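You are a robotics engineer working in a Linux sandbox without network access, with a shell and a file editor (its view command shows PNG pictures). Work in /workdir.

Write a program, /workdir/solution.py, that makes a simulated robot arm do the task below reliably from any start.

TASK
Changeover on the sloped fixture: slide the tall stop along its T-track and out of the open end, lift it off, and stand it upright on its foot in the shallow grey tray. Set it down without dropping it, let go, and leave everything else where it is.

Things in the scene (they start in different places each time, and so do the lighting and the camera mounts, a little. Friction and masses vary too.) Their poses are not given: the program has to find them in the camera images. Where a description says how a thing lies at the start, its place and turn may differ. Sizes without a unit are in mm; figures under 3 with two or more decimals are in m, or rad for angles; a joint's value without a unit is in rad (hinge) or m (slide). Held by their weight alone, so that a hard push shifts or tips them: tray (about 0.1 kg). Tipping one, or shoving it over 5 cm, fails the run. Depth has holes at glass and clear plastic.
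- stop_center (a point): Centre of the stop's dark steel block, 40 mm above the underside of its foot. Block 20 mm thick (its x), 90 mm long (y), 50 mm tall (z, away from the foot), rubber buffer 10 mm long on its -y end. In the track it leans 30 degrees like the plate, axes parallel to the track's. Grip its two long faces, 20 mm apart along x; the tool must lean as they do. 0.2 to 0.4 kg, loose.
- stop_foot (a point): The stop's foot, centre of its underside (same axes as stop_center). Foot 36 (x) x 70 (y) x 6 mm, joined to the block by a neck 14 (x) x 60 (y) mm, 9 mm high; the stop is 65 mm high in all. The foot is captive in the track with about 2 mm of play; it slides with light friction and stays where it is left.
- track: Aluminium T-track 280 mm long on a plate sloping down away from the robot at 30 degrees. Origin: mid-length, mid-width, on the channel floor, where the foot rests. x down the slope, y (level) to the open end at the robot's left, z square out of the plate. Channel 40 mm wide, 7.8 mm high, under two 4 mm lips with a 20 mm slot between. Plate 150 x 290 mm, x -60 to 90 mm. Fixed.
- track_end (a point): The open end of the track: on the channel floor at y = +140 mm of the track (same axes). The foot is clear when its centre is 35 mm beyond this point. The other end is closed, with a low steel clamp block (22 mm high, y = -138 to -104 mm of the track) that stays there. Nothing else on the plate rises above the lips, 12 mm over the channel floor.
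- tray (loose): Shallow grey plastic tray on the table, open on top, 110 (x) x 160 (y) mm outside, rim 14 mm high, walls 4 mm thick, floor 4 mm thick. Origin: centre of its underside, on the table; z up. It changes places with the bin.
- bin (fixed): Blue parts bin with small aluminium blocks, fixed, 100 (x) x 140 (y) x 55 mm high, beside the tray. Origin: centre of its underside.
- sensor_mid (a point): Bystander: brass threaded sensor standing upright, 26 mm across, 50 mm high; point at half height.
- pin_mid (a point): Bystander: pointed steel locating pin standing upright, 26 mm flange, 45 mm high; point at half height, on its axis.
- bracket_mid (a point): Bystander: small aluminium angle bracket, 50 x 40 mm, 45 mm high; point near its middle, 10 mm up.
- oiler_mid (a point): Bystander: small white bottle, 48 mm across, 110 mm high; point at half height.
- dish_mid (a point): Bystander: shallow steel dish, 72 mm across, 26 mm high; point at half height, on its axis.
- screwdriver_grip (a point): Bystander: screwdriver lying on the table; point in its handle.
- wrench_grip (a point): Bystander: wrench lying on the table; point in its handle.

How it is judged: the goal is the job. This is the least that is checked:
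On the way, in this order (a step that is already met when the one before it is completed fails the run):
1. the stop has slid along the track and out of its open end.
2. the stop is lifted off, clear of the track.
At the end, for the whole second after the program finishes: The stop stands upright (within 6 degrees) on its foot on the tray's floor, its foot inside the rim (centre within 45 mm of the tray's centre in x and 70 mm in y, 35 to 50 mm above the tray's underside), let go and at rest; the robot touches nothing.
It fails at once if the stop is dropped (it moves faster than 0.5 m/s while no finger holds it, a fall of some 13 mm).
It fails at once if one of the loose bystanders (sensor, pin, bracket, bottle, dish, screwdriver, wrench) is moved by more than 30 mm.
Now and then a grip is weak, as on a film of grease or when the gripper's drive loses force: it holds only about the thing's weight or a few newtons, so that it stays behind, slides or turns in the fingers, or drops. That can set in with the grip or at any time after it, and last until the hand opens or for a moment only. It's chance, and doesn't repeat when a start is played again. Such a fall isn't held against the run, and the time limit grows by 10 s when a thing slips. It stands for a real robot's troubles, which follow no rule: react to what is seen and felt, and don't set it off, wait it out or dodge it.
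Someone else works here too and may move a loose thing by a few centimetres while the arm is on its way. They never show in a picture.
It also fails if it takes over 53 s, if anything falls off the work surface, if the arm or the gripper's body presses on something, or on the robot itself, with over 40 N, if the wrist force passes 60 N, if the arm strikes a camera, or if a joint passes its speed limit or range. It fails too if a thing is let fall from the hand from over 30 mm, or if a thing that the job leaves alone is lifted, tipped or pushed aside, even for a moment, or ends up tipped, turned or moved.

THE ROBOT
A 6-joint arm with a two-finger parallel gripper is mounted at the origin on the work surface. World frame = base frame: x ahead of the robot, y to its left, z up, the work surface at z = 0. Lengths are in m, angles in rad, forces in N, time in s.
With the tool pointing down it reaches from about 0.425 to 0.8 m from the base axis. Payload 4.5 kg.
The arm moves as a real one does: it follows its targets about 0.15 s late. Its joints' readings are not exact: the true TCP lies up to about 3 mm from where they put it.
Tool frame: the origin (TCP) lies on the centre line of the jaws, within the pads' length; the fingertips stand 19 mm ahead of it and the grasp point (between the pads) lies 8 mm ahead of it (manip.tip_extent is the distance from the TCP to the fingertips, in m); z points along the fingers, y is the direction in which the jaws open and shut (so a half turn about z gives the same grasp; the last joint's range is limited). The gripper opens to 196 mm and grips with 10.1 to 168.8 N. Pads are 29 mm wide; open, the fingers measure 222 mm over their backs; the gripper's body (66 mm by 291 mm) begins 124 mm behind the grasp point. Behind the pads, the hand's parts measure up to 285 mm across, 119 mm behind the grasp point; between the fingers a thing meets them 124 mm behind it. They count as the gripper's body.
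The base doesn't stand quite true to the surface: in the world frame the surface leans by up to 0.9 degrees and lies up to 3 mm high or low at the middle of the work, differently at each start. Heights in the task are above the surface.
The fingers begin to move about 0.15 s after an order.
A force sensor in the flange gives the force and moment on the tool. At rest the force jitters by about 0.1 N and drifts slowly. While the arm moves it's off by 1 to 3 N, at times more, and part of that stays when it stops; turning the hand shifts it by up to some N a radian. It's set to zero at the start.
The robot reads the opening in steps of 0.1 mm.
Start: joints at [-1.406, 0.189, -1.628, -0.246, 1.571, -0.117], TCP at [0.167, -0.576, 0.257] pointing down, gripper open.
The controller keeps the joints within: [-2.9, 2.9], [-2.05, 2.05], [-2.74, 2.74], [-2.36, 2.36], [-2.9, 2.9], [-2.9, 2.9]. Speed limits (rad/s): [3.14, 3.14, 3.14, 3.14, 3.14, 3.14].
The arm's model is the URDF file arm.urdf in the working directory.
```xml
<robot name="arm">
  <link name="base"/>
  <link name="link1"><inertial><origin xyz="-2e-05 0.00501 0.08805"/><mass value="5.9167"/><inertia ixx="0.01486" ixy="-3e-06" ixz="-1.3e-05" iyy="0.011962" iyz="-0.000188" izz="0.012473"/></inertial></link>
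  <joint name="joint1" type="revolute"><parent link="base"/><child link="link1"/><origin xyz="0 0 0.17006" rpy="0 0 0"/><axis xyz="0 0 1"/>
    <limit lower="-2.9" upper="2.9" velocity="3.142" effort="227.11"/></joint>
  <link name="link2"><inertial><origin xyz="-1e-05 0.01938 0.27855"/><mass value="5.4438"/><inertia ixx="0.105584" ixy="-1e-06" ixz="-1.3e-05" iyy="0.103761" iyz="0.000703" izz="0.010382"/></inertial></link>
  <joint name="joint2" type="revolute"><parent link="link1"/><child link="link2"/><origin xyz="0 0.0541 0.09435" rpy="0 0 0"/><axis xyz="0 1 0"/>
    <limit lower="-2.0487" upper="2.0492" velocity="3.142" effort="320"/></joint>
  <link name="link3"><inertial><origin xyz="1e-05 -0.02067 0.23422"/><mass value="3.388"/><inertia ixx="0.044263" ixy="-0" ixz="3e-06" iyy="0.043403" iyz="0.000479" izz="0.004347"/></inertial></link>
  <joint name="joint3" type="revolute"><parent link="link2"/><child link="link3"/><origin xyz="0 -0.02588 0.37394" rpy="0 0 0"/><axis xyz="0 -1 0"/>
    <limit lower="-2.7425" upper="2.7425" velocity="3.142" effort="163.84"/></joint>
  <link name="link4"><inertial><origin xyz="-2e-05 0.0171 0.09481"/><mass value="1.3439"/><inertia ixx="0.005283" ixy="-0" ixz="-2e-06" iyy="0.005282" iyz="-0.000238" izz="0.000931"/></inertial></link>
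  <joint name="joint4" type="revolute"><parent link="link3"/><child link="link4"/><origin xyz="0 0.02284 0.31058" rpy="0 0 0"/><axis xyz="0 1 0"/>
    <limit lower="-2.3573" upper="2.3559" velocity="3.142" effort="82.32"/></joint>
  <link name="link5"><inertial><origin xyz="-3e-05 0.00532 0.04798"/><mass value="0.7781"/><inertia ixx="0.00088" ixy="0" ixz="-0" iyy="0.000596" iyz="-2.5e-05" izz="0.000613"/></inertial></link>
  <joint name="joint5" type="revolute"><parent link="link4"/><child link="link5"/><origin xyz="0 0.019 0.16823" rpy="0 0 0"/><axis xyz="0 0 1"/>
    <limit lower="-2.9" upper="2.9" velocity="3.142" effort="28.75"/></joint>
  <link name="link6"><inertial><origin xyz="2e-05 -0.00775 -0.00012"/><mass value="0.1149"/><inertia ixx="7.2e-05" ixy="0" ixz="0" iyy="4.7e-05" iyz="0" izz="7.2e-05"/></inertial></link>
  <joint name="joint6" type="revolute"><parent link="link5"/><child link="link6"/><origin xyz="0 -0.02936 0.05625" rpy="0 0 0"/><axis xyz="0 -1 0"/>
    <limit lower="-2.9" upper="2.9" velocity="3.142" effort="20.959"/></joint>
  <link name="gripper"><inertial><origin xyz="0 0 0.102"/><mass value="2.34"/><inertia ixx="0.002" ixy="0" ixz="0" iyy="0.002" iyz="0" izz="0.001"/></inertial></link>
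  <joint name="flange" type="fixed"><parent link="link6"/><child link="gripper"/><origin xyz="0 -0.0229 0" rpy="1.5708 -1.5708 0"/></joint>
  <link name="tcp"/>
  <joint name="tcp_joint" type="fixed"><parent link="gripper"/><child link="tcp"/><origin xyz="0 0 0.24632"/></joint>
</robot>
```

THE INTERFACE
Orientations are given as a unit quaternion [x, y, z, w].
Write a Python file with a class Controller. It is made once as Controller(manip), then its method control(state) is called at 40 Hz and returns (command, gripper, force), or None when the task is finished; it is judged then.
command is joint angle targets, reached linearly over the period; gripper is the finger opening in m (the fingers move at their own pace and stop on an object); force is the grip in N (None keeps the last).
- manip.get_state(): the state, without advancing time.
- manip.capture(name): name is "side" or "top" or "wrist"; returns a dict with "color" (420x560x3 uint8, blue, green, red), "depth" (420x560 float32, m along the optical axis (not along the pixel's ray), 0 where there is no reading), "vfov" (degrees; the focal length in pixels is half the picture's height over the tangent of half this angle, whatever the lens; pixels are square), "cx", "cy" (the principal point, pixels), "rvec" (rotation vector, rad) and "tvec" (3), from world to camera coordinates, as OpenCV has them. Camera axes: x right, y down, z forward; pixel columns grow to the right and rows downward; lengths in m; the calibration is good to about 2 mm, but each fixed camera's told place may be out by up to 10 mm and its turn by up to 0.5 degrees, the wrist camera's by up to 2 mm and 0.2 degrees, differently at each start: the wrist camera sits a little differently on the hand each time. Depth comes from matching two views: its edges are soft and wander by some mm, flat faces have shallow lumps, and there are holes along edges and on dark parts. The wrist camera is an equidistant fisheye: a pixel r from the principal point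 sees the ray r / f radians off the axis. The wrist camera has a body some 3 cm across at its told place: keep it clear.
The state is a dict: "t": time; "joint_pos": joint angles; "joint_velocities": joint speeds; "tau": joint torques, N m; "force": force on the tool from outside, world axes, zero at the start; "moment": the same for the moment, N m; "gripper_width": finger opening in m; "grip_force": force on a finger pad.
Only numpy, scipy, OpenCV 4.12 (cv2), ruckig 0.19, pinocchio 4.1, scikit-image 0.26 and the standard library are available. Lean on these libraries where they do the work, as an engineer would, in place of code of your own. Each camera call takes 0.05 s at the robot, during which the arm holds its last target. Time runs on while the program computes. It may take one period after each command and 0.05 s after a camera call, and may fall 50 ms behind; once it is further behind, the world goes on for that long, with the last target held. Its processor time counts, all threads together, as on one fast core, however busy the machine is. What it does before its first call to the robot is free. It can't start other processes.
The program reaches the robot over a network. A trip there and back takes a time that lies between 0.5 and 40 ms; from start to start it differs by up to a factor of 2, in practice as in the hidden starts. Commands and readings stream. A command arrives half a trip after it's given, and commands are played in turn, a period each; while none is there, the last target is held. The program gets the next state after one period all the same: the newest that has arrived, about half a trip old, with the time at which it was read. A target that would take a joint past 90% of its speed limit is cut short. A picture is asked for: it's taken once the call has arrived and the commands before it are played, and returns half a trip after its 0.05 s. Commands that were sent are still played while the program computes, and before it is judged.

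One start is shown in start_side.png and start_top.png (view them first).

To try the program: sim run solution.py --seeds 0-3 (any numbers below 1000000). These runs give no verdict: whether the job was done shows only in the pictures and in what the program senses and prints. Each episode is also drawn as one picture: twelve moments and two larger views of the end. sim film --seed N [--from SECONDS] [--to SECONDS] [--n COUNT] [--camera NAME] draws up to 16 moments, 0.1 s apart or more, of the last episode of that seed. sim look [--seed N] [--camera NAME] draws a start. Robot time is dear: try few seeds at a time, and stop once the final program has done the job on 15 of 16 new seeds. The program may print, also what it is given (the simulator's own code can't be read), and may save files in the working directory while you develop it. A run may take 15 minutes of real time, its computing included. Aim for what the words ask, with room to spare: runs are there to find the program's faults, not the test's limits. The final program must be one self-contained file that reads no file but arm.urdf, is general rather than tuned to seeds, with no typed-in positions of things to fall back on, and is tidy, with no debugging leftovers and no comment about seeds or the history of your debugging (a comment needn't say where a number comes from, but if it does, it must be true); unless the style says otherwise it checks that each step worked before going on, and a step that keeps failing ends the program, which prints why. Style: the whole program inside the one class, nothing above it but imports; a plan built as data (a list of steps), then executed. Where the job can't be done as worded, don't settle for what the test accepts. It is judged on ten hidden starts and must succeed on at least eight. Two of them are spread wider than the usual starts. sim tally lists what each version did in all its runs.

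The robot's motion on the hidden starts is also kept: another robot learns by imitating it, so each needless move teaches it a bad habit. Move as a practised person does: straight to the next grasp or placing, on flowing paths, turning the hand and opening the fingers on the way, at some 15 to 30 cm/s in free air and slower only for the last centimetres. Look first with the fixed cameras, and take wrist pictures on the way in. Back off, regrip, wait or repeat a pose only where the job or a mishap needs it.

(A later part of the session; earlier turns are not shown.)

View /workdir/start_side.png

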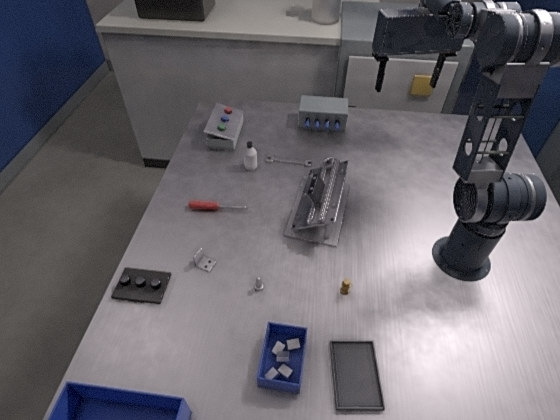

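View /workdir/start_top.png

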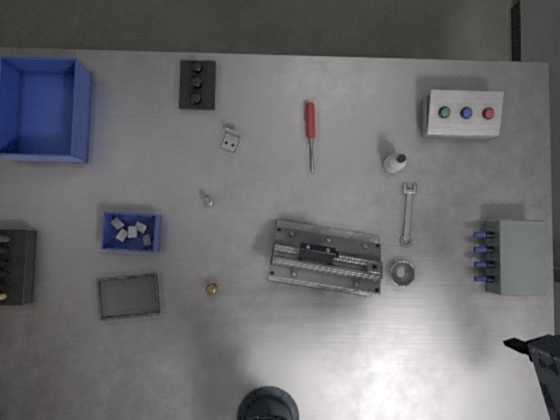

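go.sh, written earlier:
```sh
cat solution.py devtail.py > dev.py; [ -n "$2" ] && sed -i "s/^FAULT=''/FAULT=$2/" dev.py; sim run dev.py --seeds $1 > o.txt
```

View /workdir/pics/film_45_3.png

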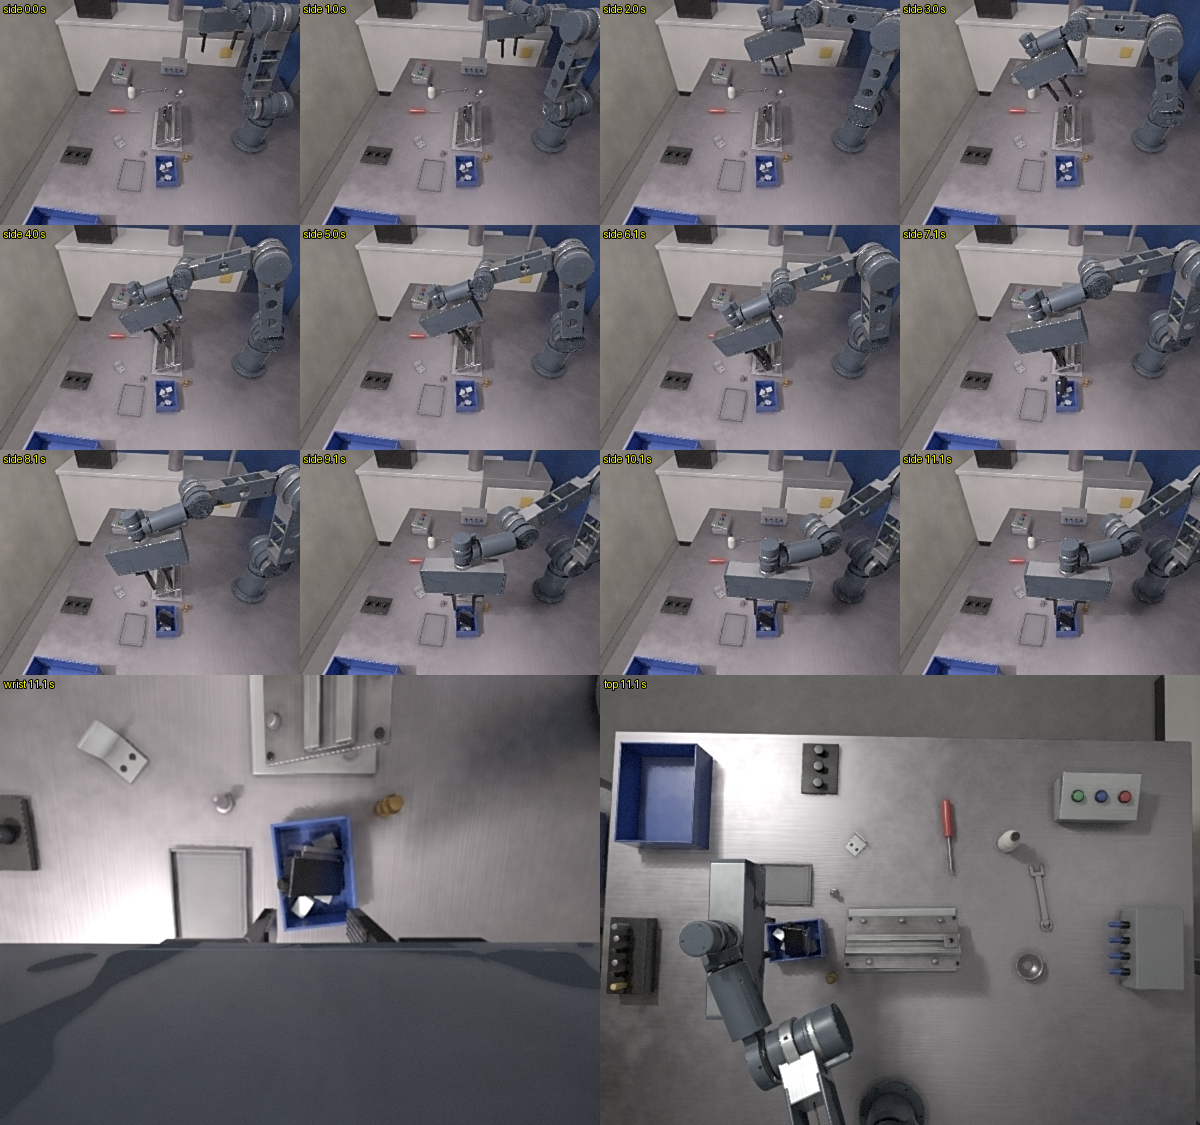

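```bash
cd /workdir; sh go.sh 0-2 "('carry',0.1,0.2,0.03)"; grep -vE '~(track|stop|>)|printed' o.txt
```

```text
seed 0: ran (16.26 s, 1.11 s of it while the program computed)
  peaks (forces smoothed over 0.04 s; joint_speed as a share of its limit): {'wrist_N': 7.25, 'joint_speed': 0.52}
      4.39 ~hold True [ 0.  -1.1 -0.4] [-0.1 -0.  -0. ]
      5.28 ~hold True [-0.  -0.3 -0.1] [ 0. -0. -0.]
      5.95 FAULT
    Step 'carry' failed: the stop slipped out of the fingers.
      7.63 ~tray [ 0.   0.  -0.3] [ 0.   0.  -3.4]
      7.63 search [509.5 112.7  23.4]
      8.94 loose True [485.1 104.8  23.4] up [-99.2   0.9 -12.7] z [ 98.2 -13.7 -12.7]
    The stop is lying loose.
      8.94 regrip False 0.1 turn 0.0 slant 74.48451336700703
    Step 'pick up' failed: no grip on the fallen stop is both in reach and clear of other things.
      11.03 ~tray [-0. -0. -0.] [ 0.  0. -0.]
      11.03 search [516.9 102.6  22.8]
      12.02 loose True [485.4 104.4  23.7] up [-99.1   1.4 -13.6] z [ 98.3 -12.5 -13.6]
    The stop is lying loose.
      12.02 regrip False 0.1 turn 0.0 slant 74.48451336700704
    Step 'pick up' failed: no grip on the fallen stop is both in reach and clear of other things.
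      13.62 ~tray [0.  0.  0.2] [-0.1 -0.1 -0. ]
      13.62 search [517.1 103.2  23. ]
      14.61 loose True [484.9 104.8  23.5] up [-99.2   1.3 -12.8] z [ 98.4 -12.6 -12.8]
    The stop is lying loose.
      14.61 regrip False 0.1 turn 0.0 slant 74.48451336700701
    Step 'pick up' failed: no grip on the fallen stop is both in reach and clear of other things.
    Giving up: 'pick up' failed 3 times.
      14.61 end logs/1799221428409910307.pkl stop in tray [ -66.2 -262.1   23.6] [-0.9 97.4  2. ]
seed 1: ran (18.41 s, 0.22 s of it while the program computed)
  peaks (forces smoothed over 0.04 s; joint_speed as a share of its limit): {'wrist_N': 8.65, 'joint_speed': 0.63}
      4.80 ~hold True [-0.  -1.2  0.6] [-0. -0. -0.]
      6.05 ~hold True [-0.  -0.2 -0. ] [ 0. -0. -0.]
      6.70 FAULT
    Step 'carry' failed: the stop slipped out of the fingers.
      8.45 ~tray [ 0.   0.  -0.1] [-0.1 -0.1  0. ]
      8.45 search [549.5 102.   54.2]
      9.68 loose True [556.6  92.6  -0.5] up [  2.3  -0.5 100. ] z [  2.4   0.3 100. ]
    The stop is lying loose.
      9.68 regrip True 0.02 turn -2.62 slant 0.0
      12.29 ~hold True [-0.7  1.   0.4] [-0.5  2.5 -1.2]
      14.18 ~hold True [0.4 0.7 0.2] [-0.2 -0.3 -0.9]
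      14.18 ~tray [6.  9.  1.7] [0.4 0.7 0. ]
      14.72 ~hold True [-2.2  1.2 -0.1] [-0.   2.  -0.3]
      14.72 ~tray [-0.  0. -0.] [0. 0. 0.]
      15.82 ~hold True [2.2 1.8 0. ] [ 0.3 -2.9 -1.6]
    Done: the stop stands in the tray.
      17.06 end logs/1799221428349130187.pkl stop in tray [-0.3 -2.2  5.6] [  -3.6   -1.4 -151.6]
seed 2: ran (17.6 s, 1.57 s of it while the program computed)
  peaks (forces smoothed over 0.04 s; joint_speed as a share of its limit): {'wrist_N': 5.95, 'joint_speed': 0.63}; upsets: ['tray was moved 19 mm at 6.3 s']
      5.18 ~hold True [-0.  -1.2 -0.2] [ 0.1 -0.  -0. ]
      6.21 ~hold True [-0.   0.7  0. ] [-0.2 -0.  -0. ]
      6.88 FAULT
    Step 'carry' failed: the stop slipped out of the fingers.
      8.59 ~tray [ 0.   0.  -0.1] [0. 0. 0.]
      8.59 search [577.  211.   32.4]
      9.92 ~tray [  9.  -15.    2.5] [ 0.8 -0.1 -0. ]
      9.92 loose True [598.7 227.   24.2] up [99.9  1.3  3. ] z [-54.7 -83.6   3. ]
    The stop is lying loose.
      9.92 regrip False 0.1 turn 0.0 slant 74.48451336700701
    Step 'pick up' failed: no grip on the fallen stop is both in reach and clear of other things.
      12.11 ~tray [ 9.   9.  -2.8] [-0.8  0.1 -0. ]
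      12.11 search [589.9 205.5  32.1]
      13.09 ~tray [-9.  -9.   2.7] [ 0.7 -0.1 -0. ]
      13.09 loose True [600.4 226.9  24.2] up [99.9  1.3  3.1] z [-55.7 -83.    3.1]
    The stop is lying loose.
      13.09 regrip False 0.1 turn 0.0 slant 74.48451336700703
    Step 'pick up' failed: no grip on the fallen stop is both in reach and clear of other things.
      14.80 ~tray [ 0.  0. -3.] [-0.7  0.1 -0. ]
      14.80 search [590.4 205.6  31.6]
      15.78 ~tray [-3.  0.  3.] [ 0.7 -0.1 -0. ]
      15.78 loose True [598.3 227.9  24.3] up [100.    1.1   2.8] z [-56.1 -82.7   2.8]
    The stop is lying loose.
      15.78 regrip False 0.1 turn 0.0 slant 74.48451336700703
    Step 'pick up' failed: no grip on the fallen stop is both in reach and clear of other things.
    Giving up: 'pick up' failed 3 times.
      15.78 end logs/1799221428296178645.pkl stop in tray [ 5.9 -9.8 22. ] [ 46.9 -78.2  48.4]
seed 0 drawn, picture: /workdir/pics/film_48_0.png
seed 1 drawn, picture: /workdir/pics/film_48_1.png
seed 2 drawn, picture: /workdir/pics/film_48_2.png
3 run
```

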